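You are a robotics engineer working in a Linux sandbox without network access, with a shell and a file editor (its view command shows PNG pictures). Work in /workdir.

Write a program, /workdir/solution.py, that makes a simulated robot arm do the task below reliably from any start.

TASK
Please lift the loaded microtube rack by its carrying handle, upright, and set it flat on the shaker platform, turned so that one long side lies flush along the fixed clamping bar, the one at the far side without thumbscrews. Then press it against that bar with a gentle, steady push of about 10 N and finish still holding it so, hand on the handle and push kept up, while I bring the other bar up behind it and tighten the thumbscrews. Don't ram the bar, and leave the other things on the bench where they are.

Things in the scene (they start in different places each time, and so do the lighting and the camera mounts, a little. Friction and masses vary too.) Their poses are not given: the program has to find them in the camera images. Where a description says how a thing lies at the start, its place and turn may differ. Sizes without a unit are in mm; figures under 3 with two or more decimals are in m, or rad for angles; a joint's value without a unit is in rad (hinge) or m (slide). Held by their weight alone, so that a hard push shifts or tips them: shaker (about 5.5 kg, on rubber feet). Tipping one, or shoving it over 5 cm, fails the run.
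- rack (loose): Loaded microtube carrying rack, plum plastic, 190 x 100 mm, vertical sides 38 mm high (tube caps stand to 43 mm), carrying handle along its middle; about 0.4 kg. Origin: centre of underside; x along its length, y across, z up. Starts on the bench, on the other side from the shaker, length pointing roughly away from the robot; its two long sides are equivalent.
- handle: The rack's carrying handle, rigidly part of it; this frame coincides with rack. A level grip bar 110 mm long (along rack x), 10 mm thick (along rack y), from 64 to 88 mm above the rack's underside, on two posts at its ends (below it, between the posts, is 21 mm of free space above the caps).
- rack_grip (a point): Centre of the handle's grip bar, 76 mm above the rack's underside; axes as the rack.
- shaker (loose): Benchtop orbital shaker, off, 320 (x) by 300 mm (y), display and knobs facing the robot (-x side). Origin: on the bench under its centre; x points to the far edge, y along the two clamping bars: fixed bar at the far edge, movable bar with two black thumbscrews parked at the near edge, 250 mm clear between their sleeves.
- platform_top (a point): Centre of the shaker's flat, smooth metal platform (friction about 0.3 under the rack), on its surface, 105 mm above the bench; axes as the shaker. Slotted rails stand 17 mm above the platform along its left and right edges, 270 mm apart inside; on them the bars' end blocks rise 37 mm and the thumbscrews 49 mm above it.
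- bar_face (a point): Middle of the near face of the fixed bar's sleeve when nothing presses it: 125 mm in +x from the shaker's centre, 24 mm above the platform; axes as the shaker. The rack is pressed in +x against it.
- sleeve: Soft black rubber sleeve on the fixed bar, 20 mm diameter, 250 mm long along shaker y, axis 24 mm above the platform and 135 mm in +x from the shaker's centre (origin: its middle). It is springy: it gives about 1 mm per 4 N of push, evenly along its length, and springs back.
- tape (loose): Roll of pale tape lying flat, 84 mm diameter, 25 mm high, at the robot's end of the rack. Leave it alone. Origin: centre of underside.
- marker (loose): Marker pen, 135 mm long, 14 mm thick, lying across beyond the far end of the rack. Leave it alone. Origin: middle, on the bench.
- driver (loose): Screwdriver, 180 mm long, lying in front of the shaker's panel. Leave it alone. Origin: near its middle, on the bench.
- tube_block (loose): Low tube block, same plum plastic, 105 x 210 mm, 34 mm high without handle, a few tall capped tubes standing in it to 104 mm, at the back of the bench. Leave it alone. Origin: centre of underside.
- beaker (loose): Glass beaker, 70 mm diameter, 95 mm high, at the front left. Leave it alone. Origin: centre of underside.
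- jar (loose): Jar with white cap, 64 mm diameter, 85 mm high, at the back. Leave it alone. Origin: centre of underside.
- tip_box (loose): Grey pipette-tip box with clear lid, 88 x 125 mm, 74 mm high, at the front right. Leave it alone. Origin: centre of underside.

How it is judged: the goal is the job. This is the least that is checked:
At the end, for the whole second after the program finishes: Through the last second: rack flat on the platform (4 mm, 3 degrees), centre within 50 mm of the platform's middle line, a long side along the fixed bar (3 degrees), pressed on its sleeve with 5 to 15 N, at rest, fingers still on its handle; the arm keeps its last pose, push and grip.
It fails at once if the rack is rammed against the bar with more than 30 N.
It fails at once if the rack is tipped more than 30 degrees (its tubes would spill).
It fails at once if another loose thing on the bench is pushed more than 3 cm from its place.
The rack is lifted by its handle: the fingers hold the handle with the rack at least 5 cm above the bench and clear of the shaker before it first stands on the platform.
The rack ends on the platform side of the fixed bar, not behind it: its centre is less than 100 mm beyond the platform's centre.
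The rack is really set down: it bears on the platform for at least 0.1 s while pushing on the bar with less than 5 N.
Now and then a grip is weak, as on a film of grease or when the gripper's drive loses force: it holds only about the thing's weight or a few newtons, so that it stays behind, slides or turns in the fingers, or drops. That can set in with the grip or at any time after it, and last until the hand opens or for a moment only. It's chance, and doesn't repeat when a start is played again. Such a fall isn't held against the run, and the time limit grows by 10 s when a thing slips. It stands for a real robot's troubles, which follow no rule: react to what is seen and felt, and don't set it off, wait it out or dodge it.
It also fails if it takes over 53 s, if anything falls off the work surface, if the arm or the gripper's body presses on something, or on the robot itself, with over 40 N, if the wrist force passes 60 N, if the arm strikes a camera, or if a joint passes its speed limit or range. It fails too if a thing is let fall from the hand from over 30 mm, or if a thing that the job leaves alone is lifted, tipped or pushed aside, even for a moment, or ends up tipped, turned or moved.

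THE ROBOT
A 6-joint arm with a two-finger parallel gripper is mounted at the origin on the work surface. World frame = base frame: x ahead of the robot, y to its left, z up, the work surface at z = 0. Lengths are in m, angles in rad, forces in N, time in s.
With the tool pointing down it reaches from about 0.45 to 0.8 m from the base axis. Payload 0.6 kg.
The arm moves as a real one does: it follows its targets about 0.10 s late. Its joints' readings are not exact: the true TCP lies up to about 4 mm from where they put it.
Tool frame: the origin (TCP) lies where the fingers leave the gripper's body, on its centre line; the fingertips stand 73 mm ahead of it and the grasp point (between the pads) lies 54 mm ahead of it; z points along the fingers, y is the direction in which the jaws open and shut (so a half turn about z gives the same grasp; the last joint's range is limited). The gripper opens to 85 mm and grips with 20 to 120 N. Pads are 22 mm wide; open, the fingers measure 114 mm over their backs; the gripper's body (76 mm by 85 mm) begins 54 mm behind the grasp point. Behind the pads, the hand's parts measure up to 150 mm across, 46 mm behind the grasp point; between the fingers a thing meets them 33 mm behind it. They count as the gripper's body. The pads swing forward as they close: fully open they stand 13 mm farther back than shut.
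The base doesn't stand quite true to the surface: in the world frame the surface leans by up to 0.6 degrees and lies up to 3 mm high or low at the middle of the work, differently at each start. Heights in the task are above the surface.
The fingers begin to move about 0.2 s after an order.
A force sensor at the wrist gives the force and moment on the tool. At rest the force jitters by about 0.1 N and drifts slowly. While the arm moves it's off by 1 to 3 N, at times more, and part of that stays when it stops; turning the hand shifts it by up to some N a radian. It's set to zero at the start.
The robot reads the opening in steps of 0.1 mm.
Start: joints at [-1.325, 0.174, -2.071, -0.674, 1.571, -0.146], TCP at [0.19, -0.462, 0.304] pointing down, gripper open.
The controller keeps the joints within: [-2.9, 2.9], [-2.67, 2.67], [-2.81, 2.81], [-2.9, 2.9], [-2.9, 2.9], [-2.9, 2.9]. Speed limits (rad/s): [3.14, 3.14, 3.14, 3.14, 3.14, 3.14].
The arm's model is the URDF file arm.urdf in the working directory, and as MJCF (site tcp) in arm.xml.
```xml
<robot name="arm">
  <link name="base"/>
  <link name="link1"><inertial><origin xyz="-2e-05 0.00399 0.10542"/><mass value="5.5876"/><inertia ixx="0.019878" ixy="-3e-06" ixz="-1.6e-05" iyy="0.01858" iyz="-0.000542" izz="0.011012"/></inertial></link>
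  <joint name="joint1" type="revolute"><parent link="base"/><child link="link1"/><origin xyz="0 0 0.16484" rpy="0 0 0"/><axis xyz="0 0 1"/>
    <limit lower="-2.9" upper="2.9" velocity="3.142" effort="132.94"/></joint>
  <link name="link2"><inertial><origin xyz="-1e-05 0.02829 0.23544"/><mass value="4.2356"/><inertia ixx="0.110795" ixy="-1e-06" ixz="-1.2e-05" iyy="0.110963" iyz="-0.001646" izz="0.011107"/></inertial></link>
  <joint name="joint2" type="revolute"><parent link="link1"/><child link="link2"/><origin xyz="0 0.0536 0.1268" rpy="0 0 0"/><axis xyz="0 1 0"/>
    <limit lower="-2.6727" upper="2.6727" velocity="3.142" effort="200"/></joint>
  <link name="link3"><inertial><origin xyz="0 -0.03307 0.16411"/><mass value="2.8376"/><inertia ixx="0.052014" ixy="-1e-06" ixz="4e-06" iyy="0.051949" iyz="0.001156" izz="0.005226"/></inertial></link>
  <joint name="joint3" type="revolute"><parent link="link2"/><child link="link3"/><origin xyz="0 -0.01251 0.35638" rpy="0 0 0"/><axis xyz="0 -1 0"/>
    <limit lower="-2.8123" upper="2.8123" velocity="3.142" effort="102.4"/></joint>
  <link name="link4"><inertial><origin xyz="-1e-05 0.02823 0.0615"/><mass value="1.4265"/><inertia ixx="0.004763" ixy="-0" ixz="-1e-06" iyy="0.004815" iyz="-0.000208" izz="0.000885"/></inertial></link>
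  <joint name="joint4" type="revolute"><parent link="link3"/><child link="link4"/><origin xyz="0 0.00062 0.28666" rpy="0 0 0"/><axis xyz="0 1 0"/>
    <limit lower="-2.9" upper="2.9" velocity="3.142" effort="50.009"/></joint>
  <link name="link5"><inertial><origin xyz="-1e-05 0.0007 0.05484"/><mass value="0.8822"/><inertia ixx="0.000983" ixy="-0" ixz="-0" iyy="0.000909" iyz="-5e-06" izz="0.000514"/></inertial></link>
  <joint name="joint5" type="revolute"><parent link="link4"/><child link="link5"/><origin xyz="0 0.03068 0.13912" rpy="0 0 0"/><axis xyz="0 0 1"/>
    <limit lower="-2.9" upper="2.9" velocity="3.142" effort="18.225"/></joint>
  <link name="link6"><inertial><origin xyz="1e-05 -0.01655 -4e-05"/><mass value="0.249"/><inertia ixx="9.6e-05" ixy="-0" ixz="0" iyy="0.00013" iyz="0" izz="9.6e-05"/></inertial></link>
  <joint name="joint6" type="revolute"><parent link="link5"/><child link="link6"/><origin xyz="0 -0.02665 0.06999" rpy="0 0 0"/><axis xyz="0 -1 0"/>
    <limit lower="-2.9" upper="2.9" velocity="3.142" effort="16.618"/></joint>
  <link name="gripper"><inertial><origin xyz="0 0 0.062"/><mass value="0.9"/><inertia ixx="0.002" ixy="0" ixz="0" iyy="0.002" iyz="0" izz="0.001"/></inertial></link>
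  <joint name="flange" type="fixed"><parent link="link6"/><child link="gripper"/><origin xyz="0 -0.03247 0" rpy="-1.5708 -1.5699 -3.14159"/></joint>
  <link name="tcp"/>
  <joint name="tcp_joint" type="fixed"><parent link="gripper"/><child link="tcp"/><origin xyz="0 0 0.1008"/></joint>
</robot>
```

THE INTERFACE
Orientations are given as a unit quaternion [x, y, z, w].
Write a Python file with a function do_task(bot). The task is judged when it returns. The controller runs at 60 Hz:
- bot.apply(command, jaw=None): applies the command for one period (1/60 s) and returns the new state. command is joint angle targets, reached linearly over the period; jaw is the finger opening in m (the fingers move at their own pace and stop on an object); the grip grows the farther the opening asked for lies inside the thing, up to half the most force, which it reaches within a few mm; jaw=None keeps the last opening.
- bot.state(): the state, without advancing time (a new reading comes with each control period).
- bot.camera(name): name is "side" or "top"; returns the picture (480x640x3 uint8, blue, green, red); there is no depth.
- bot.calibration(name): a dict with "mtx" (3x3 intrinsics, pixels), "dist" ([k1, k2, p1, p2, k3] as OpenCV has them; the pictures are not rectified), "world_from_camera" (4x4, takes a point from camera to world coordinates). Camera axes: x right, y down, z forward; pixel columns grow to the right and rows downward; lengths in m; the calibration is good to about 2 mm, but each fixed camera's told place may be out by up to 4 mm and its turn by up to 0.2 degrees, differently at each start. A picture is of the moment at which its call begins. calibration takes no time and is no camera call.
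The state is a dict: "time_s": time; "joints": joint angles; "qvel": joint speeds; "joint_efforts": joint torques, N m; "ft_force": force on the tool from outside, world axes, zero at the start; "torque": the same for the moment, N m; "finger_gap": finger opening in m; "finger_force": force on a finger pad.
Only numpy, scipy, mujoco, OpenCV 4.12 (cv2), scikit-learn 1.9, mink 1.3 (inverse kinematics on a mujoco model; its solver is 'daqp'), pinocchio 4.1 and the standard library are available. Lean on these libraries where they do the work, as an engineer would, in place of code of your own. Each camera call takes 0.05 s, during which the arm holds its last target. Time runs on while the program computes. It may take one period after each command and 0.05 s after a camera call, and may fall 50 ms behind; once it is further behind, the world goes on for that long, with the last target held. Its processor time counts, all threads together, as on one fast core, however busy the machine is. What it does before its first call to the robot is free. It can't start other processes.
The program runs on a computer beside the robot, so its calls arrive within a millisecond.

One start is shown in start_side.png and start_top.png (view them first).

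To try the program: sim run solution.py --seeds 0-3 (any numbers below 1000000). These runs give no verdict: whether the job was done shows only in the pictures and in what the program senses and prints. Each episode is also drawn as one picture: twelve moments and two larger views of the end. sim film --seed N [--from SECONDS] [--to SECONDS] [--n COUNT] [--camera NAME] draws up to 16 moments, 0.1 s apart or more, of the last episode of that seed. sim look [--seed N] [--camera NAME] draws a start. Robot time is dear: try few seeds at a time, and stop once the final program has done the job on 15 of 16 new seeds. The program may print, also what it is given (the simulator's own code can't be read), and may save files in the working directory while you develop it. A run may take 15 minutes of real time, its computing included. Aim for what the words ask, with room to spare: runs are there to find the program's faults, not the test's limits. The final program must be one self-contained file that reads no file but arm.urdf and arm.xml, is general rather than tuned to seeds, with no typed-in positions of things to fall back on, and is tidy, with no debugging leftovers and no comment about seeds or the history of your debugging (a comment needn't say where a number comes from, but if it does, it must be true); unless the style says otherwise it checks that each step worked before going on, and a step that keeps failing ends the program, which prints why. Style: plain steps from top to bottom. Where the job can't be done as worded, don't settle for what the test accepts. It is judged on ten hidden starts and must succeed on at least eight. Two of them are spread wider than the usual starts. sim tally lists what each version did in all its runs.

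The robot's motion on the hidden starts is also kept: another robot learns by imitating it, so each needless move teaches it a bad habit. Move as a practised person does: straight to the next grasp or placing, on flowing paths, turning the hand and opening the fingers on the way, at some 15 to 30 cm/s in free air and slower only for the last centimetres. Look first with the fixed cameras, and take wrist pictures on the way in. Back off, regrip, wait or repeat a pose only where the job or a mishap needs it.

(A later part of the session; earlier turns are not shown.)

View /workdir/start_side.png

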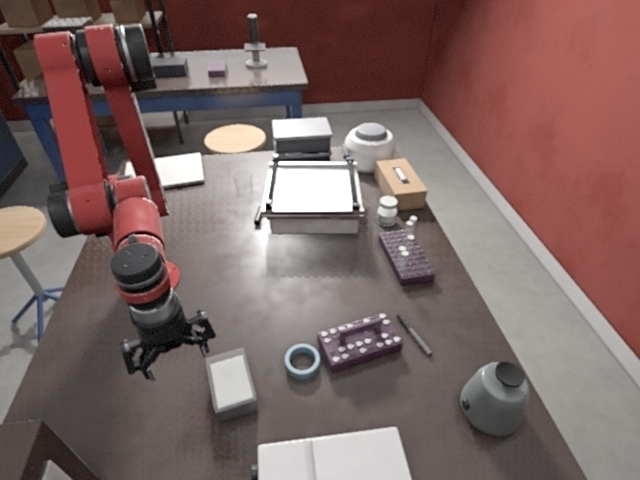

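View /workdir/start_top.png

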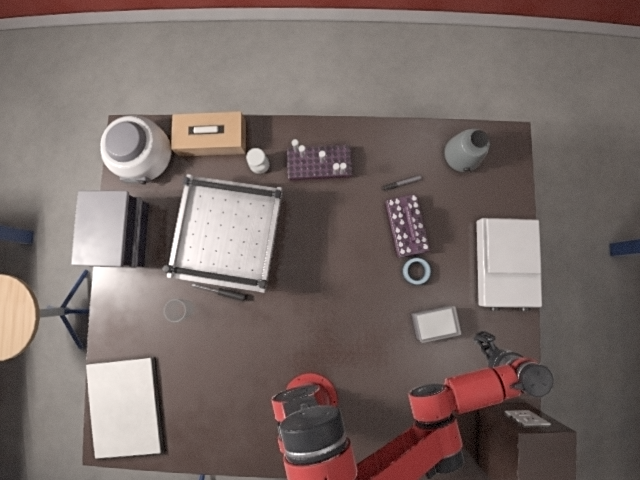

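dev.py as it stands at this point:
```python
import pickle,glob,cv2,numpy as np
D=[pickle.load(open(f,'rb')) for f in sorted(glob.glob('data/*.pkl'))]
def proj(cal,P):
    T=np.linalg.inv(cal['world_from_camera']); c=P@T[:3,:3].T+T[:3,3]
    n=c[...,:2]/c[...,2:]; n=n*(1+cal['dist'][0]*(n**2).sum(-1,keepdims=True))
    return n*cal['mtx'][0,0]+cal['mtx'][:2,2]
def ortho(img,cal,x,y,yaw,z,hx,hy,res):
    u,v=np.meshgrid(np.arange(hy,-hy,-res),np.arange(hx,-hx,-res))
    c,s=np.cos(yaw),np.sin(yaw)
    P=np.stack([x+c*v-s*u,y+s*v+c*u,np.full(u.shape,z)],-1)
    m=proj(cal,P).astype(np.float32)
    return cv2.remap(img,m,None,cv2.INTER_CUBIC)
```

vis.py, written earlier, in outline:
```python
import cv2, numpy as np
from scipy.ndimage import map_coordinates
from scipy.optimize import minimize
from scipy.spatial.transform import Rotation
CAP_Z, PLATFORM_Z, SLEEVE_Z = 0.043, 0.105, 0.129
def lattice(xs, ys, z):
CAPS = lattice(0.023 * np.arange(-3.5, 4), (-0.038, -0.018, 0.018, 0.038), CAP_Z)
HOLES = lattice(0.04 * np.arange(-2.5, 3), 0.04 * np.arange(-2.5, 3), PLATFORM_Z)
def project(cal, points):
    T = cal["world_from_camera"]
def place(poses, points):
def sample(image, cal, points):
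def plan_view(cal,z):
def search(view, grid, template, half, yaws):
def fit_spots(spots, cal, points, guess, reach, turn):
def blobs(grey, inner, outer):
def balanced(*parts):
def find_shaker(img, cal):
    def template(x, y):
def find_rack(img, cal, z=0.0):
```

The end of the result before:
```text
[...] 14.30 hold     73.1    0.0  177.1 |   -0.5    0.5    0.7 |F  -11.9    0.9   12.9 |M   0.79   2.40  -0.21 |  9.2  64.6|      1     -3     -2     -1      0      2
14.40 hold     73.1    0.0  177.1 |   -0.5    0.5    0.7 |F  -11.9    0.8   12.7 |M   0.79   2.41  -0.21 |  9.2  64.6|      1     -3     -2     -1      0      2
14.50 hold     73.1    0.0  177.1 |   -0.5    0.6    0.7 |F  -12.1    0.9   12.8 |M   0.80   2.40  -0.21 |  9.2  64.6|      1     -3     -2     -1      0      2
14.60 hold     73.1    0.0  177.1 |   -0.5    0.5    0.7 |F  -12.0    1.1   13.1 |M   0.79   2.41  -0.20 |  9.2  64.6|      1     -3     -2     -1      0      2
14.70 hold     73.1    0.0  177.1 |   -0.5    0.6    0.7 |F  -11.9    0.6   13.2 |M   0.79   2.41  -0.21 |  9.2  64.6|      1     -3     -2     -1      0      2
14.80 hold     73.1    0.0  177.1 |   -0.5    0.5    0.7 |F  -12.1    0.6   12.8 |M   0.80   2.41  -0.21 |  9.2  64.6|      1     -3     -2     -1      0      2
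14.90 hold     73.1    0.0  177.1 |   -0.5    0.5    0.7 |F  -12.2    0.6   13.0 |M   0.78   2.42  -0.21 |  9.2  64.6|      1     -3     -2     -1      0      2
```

```bash
cd /workdir; cat > tv2.py <<'E'
from dev import *; from vis import *
from scipy.optimize import least_squares
np.set_printoptions(precision=4,suppress=True,linewidth=200)
for d in D:
    out=[]
    for k in('top','top2'):
        img,cal=d[k],d['top_cal']; g,p,v=find_shaker(img,cal)
        grey=np.log(img.astype(np.float32).mean(2)+10); sp=-blobs(grey,.8,2.)
        s2=np.tanh(sp/.1)
        p2,v=fit_spots(s2,cal,HOLES,g,.012,.05); 
        uv=project(cal,place(p2,HOLES)); c=[]
        for u in uv:
            x,y=np.round(u).astype(int); w=np.clip(sp[y-2:y+3,x-2:x+3],0,None)**2+1e-12; yy,xx=np.mgrid[y-2:y+3,x-2:x+3]; c.append([(w*xx).sum()/w.sum(),(w*yy).sum()/w.sum()])
        r=least_squares(lambda q:(project(cal,place(q[:3],HOLES+[0,0,q[3]]))-c).ravel(),np.r_[p2,0],loss='soft_l1',f_scale=.3)
        out+=[p[2],p2[2],r.x[2],r.x[3]]
    print(np.array(out),np.percentile(sample(sp,cal,place(p2,HOLES)),[0,10,50,100]),r.fun.std())
E
python tv2.py
```

```text
[-0.2036 -0.1983 -0.1959  0.003  -0.2032 -0.1983 -0.1959  0.0029] [0.079  0.1025 0.1253 0.1645] 0.06027446241387145
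[ 0.1805  0.1792  0.1787 -0.0017  0.1811  0.179   0.1788 -0.0016] [0.0704 0.0832 0.0996 0.126 ] 0.07960457652985688
[0.0353 0.0277 0.0342 0.0004 0.0356 0.0281 0.0341 0.0004] [0.0664 0.078  0.0976 0.1214] 0.10125436839759448
[-0.1663 -0.1667 -0.1644 -0.0018 -0.1663 -0.1666 -0.1642 -0.0017] [0.0721 0.0887 0.1232 0.155 ] 0.08311829112428394
[-0.1701 -0.1731 -0.1712  0.0012 -0.1702 -0.173  -0.171   0.0012] [0.0895 0.1004 0.1169 0.1607] 0.07414335518866003
[-0.1108 -0.1082 -0.1082  0.0033 -0.1093 -0.1084 -0.1082  0.0034] [0.0722 0.0804 0.1098 0.1516] 0.0641089834489987
[-0.0926 -0.0906 -0.0894 -0.0004 -0.0928 -0.0906 -0.0894  0.0001] [0.0661 0.0746 0.0958 0.1531] 0.10307320065635621
[-0.0433 -0.0457 -0.0472  0.0047 -0.0433 -0.0457 -0.0471  0.0046] [0.0451 0.0845 0.1145 0.1589] 0.08120035283924207
[0.112  0.1077 0.1136 0.0011 0.1116 0.1075 0.1138 0.0011] [0.0925 0.1034 0.121  0.1587] 0.07081515022526208
[-0.186  -0.1877 -0.1874 -0.0015 -0.1859 -0.1878 -0.1874 -0.0016] [0.0865 0.0978 0.1135 0.1497] 0.0666230986670673
[ 0.1096  0.1103  0.1091 -0.004   0.109   0.1104  0.1091 -0.0041] [0.0094 0.047  0.0931 0.1178] 0.10824205481206595
[-0.1447 -0.1421 -0.1426 -0.0008 -0.1416 -0.1419 -0.1424 -0.0007] [0.07   0.0832 0.1039 0.134 ] 0.09949689968831685
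```

```bash
cd /workdir; cat > solution.py <<'E'
"""Carry the microtube rack to the shaker, set it down and hold it against the fixed bar.

A pose is the vector (x, y, z, yaw, lean about world x, lean about world y).
The hand's pose is that of its grasp point; its yaw is that of the handle it would grip.
"""
import cv2
import mink
import mujoco
import numpy as np
from scipy.ndimage import map_coordinates, uniform_filter1d
from scipy.optimize import least_squares
from scipy.spatial.transform import Rotation

cv2.setNumThreads(1)

# Robot
MODEL = mujoco.MjModel.from_xml_path("arm.xml")
DT = 1 / 60
TCP_TO_GRASP = 0.054
SENSOR_TO_GRASP = 0.155
INNER_REACH = 0.45
UP = np.array([0.0, 0.0, 1.0])

# Rack and shaker
RACK_HALF_WIDTH = 0.050
RACK_WEIGHT = 4.0
CAP_Z = 0.043
GRIP_Z = 0.075
PLATFORM_Z = 0.105
PLATFORM_FRICTION = 0.3
BAR_X = 0.125
BAR_Z = 0.024
CAPS = np.array([(x, y, CAP_Z) for x in 0.023 * np.arange(-3.5, 4)
                 for y in (-0.038, -0.018, 0.018, 0.038)])
HOLES = np.array([(x, y, PLATFORM_Z) for x in 0.04 * np.arange(-2.5, 3)
                  for y in 0.04 * np.arange(-2.5, 3)])

# The job
PUSH = 10.0             # on the bar
SEAT = 1.0              # downward, on top of the rack's own weight
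STAND_OFF = 0.018       # between rack and bar at touchdown
CARRY_Z = 0.190         # rack's underside, well over the thumbscrews
JAW_OPEN = 0.045
FREE_SPEED = 0.27
TURN_RATE = 1.3
TRIES = 4
PLAN_STEP = 0.005       # cell size of the plan views


class Failure(Exception):
    """The job cannot go on."""


class Dropped(Exception):
    """The rack is no longer between the fingers."""


# ---------------------------------------------------------------- poses

def rotation(pose):
    return (Rotation.from_rotvec([pose[4], pose[5], 0]) * Rotation.from_rotvec(pose[3] * UP)).as_matrix()


def place(pose, points):
    """World coordinates of points given in the frame of a pose."""
    return pose[:3] + np.asarray(points) @ rotation(pose).T


def level(position, yaw, z=None):
    return np.array([position[0], position[1], position[2] if z is None else z, yaw, 0, 0])


def nearest_half_turn(yaw, reference):
    return reference + (yaw - reference + np.pi / 2) % np.pi - np.pi / 2


def bearing(position):
    return np.arctan2(position[1], position[0])


# ---------------------------------------------------------------- seeing

def project(cal, points):
    frame = cal["world_from_camera"]
    local = (points - frame[:3, 3]) @ frame[:3, :3]
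    ray = local[..., :2] / local[..., 2:]
    r2 = (ray ** 2).sum(-1, keepdims=True)
    k1, k2, _, _, k3 = cal["dist"]
    return ray * (1 + r2 * (k1 + r2 * (k2 + r2 * k3))) * np.diag(cal["mtx"])[:2] + cal["mtx"][:2, 2]


def sample(image, cal, points):
    pixels = project(cal, points)
    return map_coordinates(image, [pixels[..., 1], pixels[..., 0]], order=1)


def bright_spots(image, inner, outer):
    return cv2.GaussianBlur(image, (0, 0), inner) - cv2.GaussianBlur(image, (0, 0), outer)


def match_shape(image, cal, z, regions, size, yaws):
    """Rough x, y and yaw of a symmetric shape in the image's plan view at height z.

    regions(|x|, |y|) lists (weight, mask) pairs; the best weighted sum of their means wins.
    """
    x, y = np.meshgrid(np.arange(0.15, 1.0, PLAN_STEP), np.arange(-0.7, 0.7, PLAN_STEP), indexing="ij")
    plan = sample(image, cal, np.stack([x, y, np.full_like(x, z)], -1))
    cells = round(size / PLAN_STEP)
    u, v = np.mgrid[-cells:cells + 1, -cells:cells + 1] * PLAN_STEP
    matches = []
    for yaw in yaws:
        c, s = np.cos(yaw), np.sin(yaw)
        kernel = sum(w * mask / mask.sum() for w, mask in regions(abs(c * u + s * v), abs(c * v - s * u)))
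        _, score, _, (col, row) = cv2.minMaxLoc(cv2.filter2D(plan, -1, kernel.astype(np.float32)))
        matches.append((score, x[row, col], y[row, col], yaw))
    return max(matches)[1:]


def match_pattern(spots, cal, pattern, guess, reach, turn):
    """The pose near a guess that puts a point pattern on the most spots, and its score."""
    steps = np.arange(-reach, reach + 1e-6, 0.003)
    shifts = np.array([(dx, dy, 0) for dx in steps for dy in steps])
    best_score, best = -np.inf, None
    for dyaw in np.arange(-turn, turn + 1e-6, 0.025):
        pose = guess + [0, 0, 0, dyaw, 0, 0]
        scores = sample(spots, cal, place(pose, pattern) + shifts[:, None]).mean(1)
        if scores.max() > best_score:
            pose[:3] += shifts[scores.argmax()]
            best_score, best = scores.max(), pose
    return best_score, best


def fit_pattern(spots, cal, pattern, pose, contrast, free):
    """Fit the free entries of a pose to the spots' centres; also count the spots that agree."""
    window = np.mgrid[-2:3, -2:3].reshape(2, -1).T
    pose = pose.copy()

    def misfit(values):
        pose[free] = values
        return (project(cal, place(pose, seen)) - centres).ravel()

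    for _ in range(3):
        seen = pattern[sample(spots, cal, place(pose, pattern)) > contrast]
        if len(seen) < 6:
            return pose, 0
        pixels = np.round(project(cal, place(pose, seen)))[:, None] + window
        weights = np.maximum(map_coordinates(spots, [pixels[..., 1], pixels[..., 0]], order=0), 0) ** 2
        centres = (pixels * weights[..., None]).sum(1) / weights.sum(1, keepdims=True)
        errors = misfit(least_squares(misfit, pose[free], loss="soft_l1", f_scale=0.3).x)
    return pose, int((np.linalg.norm(errors.reshape(-1, 2), axis=1) < 0.7).sum())


def find_shaker(picture, cal):
    """Pose of the shaker: a bright platform between two dark sleeves, with a grid of holes."""
    def regions(x, y):
        return [(1.5, (x < 0.12) & (y < 0.15)), (0.5, (abs(x - 0.115) < 0.006) & (y < 0.12)),
                (-1, (abs(x - 0.135) < 0.008) & (y < 0.125)), (-1, (x < 0.12) & (abs(y - 0.17) < 0.012))]

    grey = np.log(picture.astype(np.float32).mean(2) + 10)
    x, y, yaw = match_shape(grey, cal, PLATFORM_Z + BAR_Z, regions, 0.22, np.radians(np.arange(-60, 61, 3)))
    holes = -bright_spots(grey, 0.8, 2.0)
    _, pose = match_pattern(np.tanh(holes / 0.1), cal, HOLES, level((x, y, 0), yaw), 0.015, 0.075)
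    pose, count = fit_pattern(holes, cal, HOLES, pose, 0.02, [0, 1, 3])
    return pose if count >= 14 else None


def find_rack(picture, cal, fallen):
    """Pose of the rack: a lattice of white caps on plum. A fallen one may lie high or aslant."""
    def regions(x, y):
        return [(1, (x < 0.09) & (abs(y - 0.028) < 0.018))]

    picture = picture.astype(np.float32)
    blue, green, red = cv2.split(cv2.GaussianBlur(picture, (0, 0), 1.0))
    plum = np.clip(10 * (np.minimum(blue, red) - green) / (green + 10), 0, 1)
    caps = bright_spots(np.log(picture[..., 1] + 10), 1.2, 3.0)
    caps_on_plum = np.clip(caps, 0, 0.3) * cv2.GaussianBlur(plum, (0, 0), 3.0)
    matches = []
    for z in (0.0, 0.04, 0.08, 0.12) if fallen else (0.0,):
        x, y, yaw = match_shape(caps_on_plum, cal, z + CAP_Z, regions, 0.11, np.radians(np.arange(-90, 90, 6)))
        matches.append(match_pattern(caps, cal, CAPS, level((x, y, z), yaw), 0.021, 0.15))
    _, pose = max(matches, key=lambda match: match[0])
    pose, count = fit_pattern(caps, cal, CAPS, pose, 0.1, [0, 1, 2, 3, 4, 5] if fallen else [0, 1, 3])
    return pose if count >= 14 else None


# ---------------------------------------------------------------- moving

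class Hand:
    """Sends hand poses to the arm, one each control period, and keeps what it felt."""

    POINTING_DOWN = np.diag([-1.0, 1.0, -1.0])

    def __init__(self, bot):
        self.bot = bot
        self.state = bot.state()
        self.wrenches = []
        self.arm = mink.Configuration(MODEL, self.state["joints"])
        self.task = mink.FrameTask("tcp", "site", position_cost=1.0, orientation_cost=1.0)
        tcp = self.arm.get_transform_frame_to_world("tcp", "site").as_matrix()
        self.pose = level(tcp[:3, 3] + TCP_TO_GRASP * tcp[:3, 2], np.arctan2(-tcp[0, 1], tcp[1, 1]))

    def step(self, pose, jaw=None):
        self.pose = np.array(pose)
        axes = rotation(pose) @ self.POINTING_DOWN
        self.task.set_target(mink.SE3.from_rotation_and_translation(
            mink.SO3.from_matrix(axes), self.pose[:3] - TCP_TO_GRASP * axes[:, 2]))
        for _ in range(2):
            self.arm.integrate_inplace(mink.solve_ik(self.arm, [self.task], DT, "daqp", 1e-6), DT)
        if np.linalg.norm(self.task.compute_error(self.arm)) > 0.01:
            raise Failure(f"the hand cannot reach {self.pose[:3].round(3)}")
        self.state = self.bot.apply(self.arm.q, jaw)
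        self.wrenches.append(np.r_[self.state["ft_force"], self.state["torque"]])

    def wrench(self, periods=3, ago=0):
        """Mean force and moment over some periods that ended some periods ago."""
        end = len(self.wrenches) - ago
        return np.mean(self.wrenches[max(end - periods, 0):end], axis=0)

    def is_empty(self):
        return self.state["finger_gap"] < 0.004

    def grips_firmly(self):
        return 0.007 < self.state["finger_gap"] < 0.013 and self.state["finger_force"] > 35


def path(start, *legs):
    """Poses, one a period, along straight legs (goal, speed) with corners and ends rounded off."""
    poses = [start]
    for goal, speed in legs:
        begin = poses[-1]
        seconds = max(np.linalg.norm((goal - begin)[:3]) / speed, np.linalg.norm((goal - begin)[3:]) / TURN_RATE)
        leg = np.linspace(begin, goal, int(seconds / DT) + 2)[1:]
        radius = np.hypot(leg[:, :1], leg[:, 1:2])
        leg[:, :2] *= np.maximum(1, min(INNER_REACH, np.hypot(*begin[:2]), np.hypot(*goal[:2])) / radius)
        poses.extend(leg)
    for width in (25, 11):
        poses = uniform_filter1d(np.pad(poses, ((width // 2,) * 2, (0, 0)), "edge"), width, axis=0, mode="nearest")
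    return poses


# ---------------------------------------------------------------- steps

def look(bot, find, what, **options):
    for _ in range(TRIES):
        pose = find(bot.camera("top"), bot.calibration("top"), **options)
        if pose is not None:
            return pose
    raise Failure(f"the {what} was not found in the top camera's pictures")


def reach_handle(hand, rack):
    """Come in over the shaker's height and down around the handle, opening on the way."""
    grasp = np.r_[place(rack, GRIP_Z * UP), rack[3:]]
    grasp[3] = nearest_half_turn(rack[3], hand.pose[3] - hand.arm.q[5] * -1 + bearing(grasp) - bearing(hand.pose))
    above = np.r_[place(rack, max(0.21 - rack[2], GRIP_Z + 0.08) * UP), grasp[3:]]
    near = np.r_[place(rack, (GRIP_Z + 0.02) * UP), grasp[3:]]
    for pose in path(hand.pose, (above, FREE_SPEED), (near, 0.2), (grasp, 0.08)):
        hand.step(pose, JAW_OPEN)
        if np.linalg.norm(hand.wrench()[:3]) > 20:
            raise Failure("the hand ran into something on its way to the handle")


def grip(hand):
    """Close on the handle; if the grip comes out weak, open and close again."""
    for _ in range(TRIES):
        for _ in range(round(1.0 / DT)):
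            hand.step(hand.pose, 0.0)
            if hand.grips_firmly():
                return
        if hand.is_empty():
            raise Dropped("the fingers closed on nothing")
        print("The grip is weak: gripping again.")
        let_go(hand)
    raise Failure("the fingers do not get a firm grip on the handle")


def let_go(hand):
    for _ in range(round(1.0 / DT)):
        hand.step(hand.pose, JAW_OPEN)
        if hand.state["finger_gap"] > 0.03:
            return
    raise Failure("the fingers do not open")


def carry_and_set_down(hand, shaker):
    """Lift the rack, turn it on the way, and lower it short of the bar until the platform is felt.

    Returns the wrench of the freely hanging rack, read just before touchdown.
    """
    start = hand.pose
    spot = place(shaker, (BAR_X - RACK_HALF_WIDTH - STAND_OFF, 0, PLATFORM_Z + GRIP_Z))
    yaw = nearest_half_turn(shaker[3] + np.pi / 2, start[3])
    route = path(start,
                 (level(start, start[3], start[2] + 0.015), 0.08),
                 (level(start, start[3], CARRY_Z + GRIP_Z), 0.25),
                 (level(spot, yaw, CARRY_Z + GRIP_Z), FREE_SPEED),
                 (level(spot, yaw, spot[2] + 0.040), 0.15),
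                 (level(spot, yaw, spot[2] + 0.020), 0.04),
                 (level(spot, yaw, spot[2] + 0.008), 0.025),
                 (level(spot, yaw, spot[2] - 0.018), 0.010))
    for pose in route:
        hand.step(pose)
        if hand.is_empty():
            raise Dropped("the rack slipped out of the fingers")
        if np.linalg.norm(pose[:2] - spot[:2]) < 0.001 and pose[2] < spot[2] + 0.035:
            hanging = hand.wrench(15, ago=12)
            if hand.wrench()[2] - hanging[2] > 2.5:
                return hanging
    raise Dropped("the platform was not felt under the rack")


def press(hand, shaker, hanging):
    """Slide the rack to the bar and build up the push, yielding so that it lies flat and flush."""
    ahead = rotation(shaker)[:, 0]
    start = hand.pose
    steady = 0
    for period in range(round(8.0 / DT)):
        force, moment = np.split(hand.wrench() - hanging, 2)
        bearing_load = force[2]
        push = -force @ ahead - 0.5 * PLATFORM_FRICTION * max(bearing_load, 0)
        moment = moment + np.cross((SENSOR_TO_GRASP + GRIP_Z - BAR_Z) * UP, force)
        spin = np.clip(0.05 * moment, -0.04, 0.04)
        velocity = 0.0005 * (bearing_load - RACK_WEIGHT - SEAT) * UP + np.cross(spin, GRIP_Z * UP)
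        velocity += 0.0012 * (PUSH - push) * min(period * DT / 0.5, 1) ** 2 * ahead
        hand.step(hand.pose + DT * np.r_[velocity, spin[2], spin[:2]])
        steady = steady + 1 if abs(push - PUSH) < 1 and abs(bearing_load - RACK_WEIGHT - SEAT) < 2 else 0
        if steady * DT > 0.7:
            print(push, bearing_load, moment, hand.pose - start)
            return True
    return False


def do_task(bot):
    try:
        shaker = look(bot, find_shaker, "shaker")
        rack = look(bot, find_rack, "rack", fallen=False)
        hand = Hand(bot)
        print(shaker, rack)
        reach_handle(hand, rack)
        grip(hand)
        hanging = carry_and_set_down(hand, shaker)
        print(press(hand, shaker, hanging))
    except (Failure, Dropped) as reason:
        print(f"Stopped: {reason}.")
E
cat > harness.py <<'E'

import pickle, inspect, time, os
np.set_printoptions(precision=4, suppress=True, linewidth=200)
_do=do_task; _step=Hand.step; LOG=[]; PICS=[]; SH=[]
_m=mink.Configuration(MODEL)
_fs=find_shaker
def find_shaker(*a):
    SH.append(_fs(*a)); return SH[-1]
import sys
def _logged(self,pose,jaw=None):
    jaw=INJECT(self,jaw)
    _step(self,pose,jaw); _m.update(self.state["joints"])
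    LOG.append(dict(self.state,ph=sys._getframe(1).f_code.co_name,cmd=self.pose.copy(),qc=self.arm.q.copy(),T=_m.get_transform_frame_to_world("tcp","site").as_matrix()))
def INJECT(h,jaw): return jaw
Hand.step=_logged
class _Bot:
    def __init__(s,b): s.b=b
    def __getattr__(s,n): return getattr(s.b,n)
    def camera(s,n):
        PICS.append(s.b.camera(n)); return PICS[-1]
def do_task(bot):
    try: _do(_Bot(bot))
    finally:
        q=LOG[-1]["qc"]; t_end=LOG[-1]["time_s"]
        for _ in range(60): LOG.append(dict(LOG[-1],**bot.apply(q),ph="after"))
        sh=SH[0]; name=f"logs/{sh[0]*1e3:.0f}_{sh[1]*1e3:.0f}.pkl"
        ff=[l["finger_force"] for l in LOG if l["ph"] in("carry_and_set_down","press","after")] or [0]
        print(name,"end",round(t_end,1),"min grip",round(min(ff),1),"q6",round(q[5],2),"drift",np.mean([l["ft_force"] for l in LOG[-15:]],0)-np.mean([l["ft_force"] for l in LOG[-75:-60]],0))
        pickle.dump(dict(log=LOG,sh=sh[[0,1,3]],pics=PICS,top=bot.camera("top"),side=bot.camera("side"),cal=bot.calibration("top"),scal=bot.calibration("side")),open(name,"wb"))
E
python - <<'E'
from dev import *; import solution as s, time
np.set_printoptions(precision=4,suppress=True,linewidth=200)
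for d in D:
    t=time.time();a=s.find_shaker(d['top'],d['top_cal']); b=s.find_rack(d['top'],d['top_cal'],False); t1=time.time(); c=s.find_rack(d['top'],d['top_cal'],True)
    print(a[[0,1,3]],b[[0,1,3]],c-b,round(t1-t,2),round(time.time()-t1,2))
p=__import__('pickle').load(open('logs/0.578.pkl','rb'))['log']
for l in p[::70]: print(l['qc'],l['cmd'][3]-np.arctan2(l['cmd'][1],l['cmd'][0]))
E
```

```text
[ 0.4829 -0.1549 -0.1959] [ 0.5784  0.2228 -0.0039] [-0.0035 -0.0017  0.0153  0.0057  0.0409  0.0222] 0.2 0.31
[0.4792 0.1366 0.1787] [ 0.5869 -0.1381  0.1152] [-0.0018  0.0008  0.0053 -0.0013  0.007   0.0213] 0.18 0.32
[0.4889 0.2784 0.0342] [ 0.541  -0.2023  0.117 ] [-0.0036  0.0011  0.014  -0.0057 -0.0205  0.0371] 0.18 0.32
[ 0.4538 -0.3391 -0.1644] [ 0.5715  0.3277 -0.2155] [-0.0019 -0.0005  0.0116  0.0051  0.0704 -0.0018] 0.18 0.31
[ 0.4858 -0.1755 -0.1712] [ 0.4801  0.1542 -0.1968] [-0.0018  0.0008  0.0071  0.0049  0.0449  0.0274] 0.18 0.31
[ 0.4753  0.1726 -0.1082] [ 0.5432 -0.1044  0.484 ] [-0.0036 -0.0015  0.0142 -0.0049 -0.0514  0.0337] 0.18 0.31
[ 0.5504  0.0952 -0.0894] [ 0.6227 -0.2597 -0.5174] [-0.0037  0.0034  0.013  -0.001   0.0229  0.0221] 0.18 0.31
[ 0.4451 -0.2207 -0.0472] [0.4566 0.1748 0.0673] [-0.0014 -0.0006  0.0076  0.0042  0.0193  0.0273] 0.18 0.31
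[ 0.5699 -0.1381  0.1136] [ 0.6746  0.1158 -0.3843] [-0.003   0.0008  0.0079  0.0071  0.0423  0.0286] 0.18 0.32
[ 0.4222 -0.1062 -0.1875] [0.4599 0.2605 0.0882] [-0.0005  0.0011  0.0021  0.0017  0.0383  0.0083] 0.18 0.32
[0.553  0.2596 0.1086] [ 0.634  -0.3376  0.5403] [-0.0021  0.0013  0.0072 -0.0046 -0.0142  0.0139] 0.18 0.31
[ 0.5525 -0.2678 -0.1426] [ 0.5919  0.1467 -0.1477] [-0.0023 -0.0001  0.008   0.0049  0.0273  0.0261] 0.19 0.32
[-1.3242  0.171  -2.0973 -0.6975  1.5708 -0.1463] 3.1401388668497976
[-0.8472 -0.1056 -2.3878 -0.7115  1.5708 -0.0403] 2.9969008429850814
[-0.0837  0.1259 -2.1876 -0.7427  1.5708  0.2427] 2.743559775455384
[ 0.2515  0.7106 -1.7803 -0.9201  1.5708  0.248 ] 2.7756081714144654
[ 0.2515  0.8197 -1.7891 -1.038   1.5708  0.248 ] 2.7756081714144654
[ 0.2515  0.6062 -1.7482 -0.7836  1.5708  0.248 ] 2.7756081714144654
[-0.1226  0.2768 -1.8309 -0.5369  1.5708 -0.9017] 3.9122145618292543
[-0.4253  0.4444 -1.9267 -0.8003  1.5708 -1.8069] 4.8194531401965355
[-0.4253  0.4618 -1.9361 -0.8271  1.5708 -1.8069] 4.8194531401965355
[-0.4253  0.4812 -1.9455 -0.856   1.5708 -1.8069] 4.8194531401965355
[-0.4231  0.4916 -1.9261 -0.8469  1.5708 -1.8047] 4.818481325101874
[-0.42    0.5072 -1.8965 -0.8329  1.5708 -1.8016] 4.817044101164883
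[-0.42    0.5072 -1.8965 -0.8329  1.5708 -1.8016] 4.817044101164883
```

```bash
cd /workdir; python - <<'E'
from dev import *; import solution as s
from scipy.optimize import least_squares
np.set_printoptions(precision=2,suppress=True,linewidth=200)
acc={}
for d in D:
    cal=d['top_cal']; b=s.find_rack(d['top'],cal,False)
    sp=s.bright_spots(np.log(d['top'][...,1].astype(np.float32)+10),1.2,3.)
    for i,P in enumerate(s.CAPS):
        if s.sample(sp,cal,s.place(b,P[None]))[0]<.2: continue
        u=s.project(cal,s.place(b,P))
        for _ in range(5):
            yy,xx=np.mgrid[:480,:640]; w=np.maximum(sp,0)*np.exp(-((xx-u[0])**2+(yy-u[1])**2)/8); u=np.array([(w*xx).sum(),(w*yy).sum()])/w.sum()
        acc.setdefault(i,[]).append(least_squares(lambda q:s.project(cal,s.place(b,np.r_[q,P[2]]))-u,P[:2]).x)
for i in sorted(acc): print(s.CAPS[i,:2]*1e3,np.median(acc[i],0)*1e3,len(acc[i]))
E
```

```text
[-80.5 -38. ] [-80.9  -38.22] 12
[-80.5  18. ] [-80.96  17.83] 12
[-80.5  38. ] [-81.2   38.52] 12
[-57.5 -38. ] [-57.09 -38.81] 12
[-57.5 -18. ] [-58.59 -18.22] 12
[-57.5  38. ] [-57.49  38.51] 12
[-34.5 -18. ] [-33.47 -17.78] 11
[-34.5  18. ] [-34.44  17.88] 12
[-34.5  38. ] [-34.34  38.37] 12
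[-11.5 -38. ] [-11.44 -38.93] 12
[-11.5 -18. ] [-11.7  -17.78] 11
[-11.5  38. ] [-10.94  38.4 ] 12
[ 11.5 -18. ] [ 12.22 -18.01] 11
[11.5 18. ] [11.2  18.06] 12
[ 34.5 -38. ] [ 34.11 -38.71] 12
[34.5 18. ] [34.5  18.34] 12
[34.5 38. ] [34.55 38.61] 12
[ 57.5 -38. ] [ 57.4  -38.55] 12
[ 57.5 -18. ] [ 58.08 -17.84] 12
[57.5 18. ] [57.24 18.06] 12
[ 80.5 -38. ] [ 80.45 -38.13] 12
[80.5 18. ] [80.78 18.08] 12
[80.5 38. ] [80.48 38.37] 12
```

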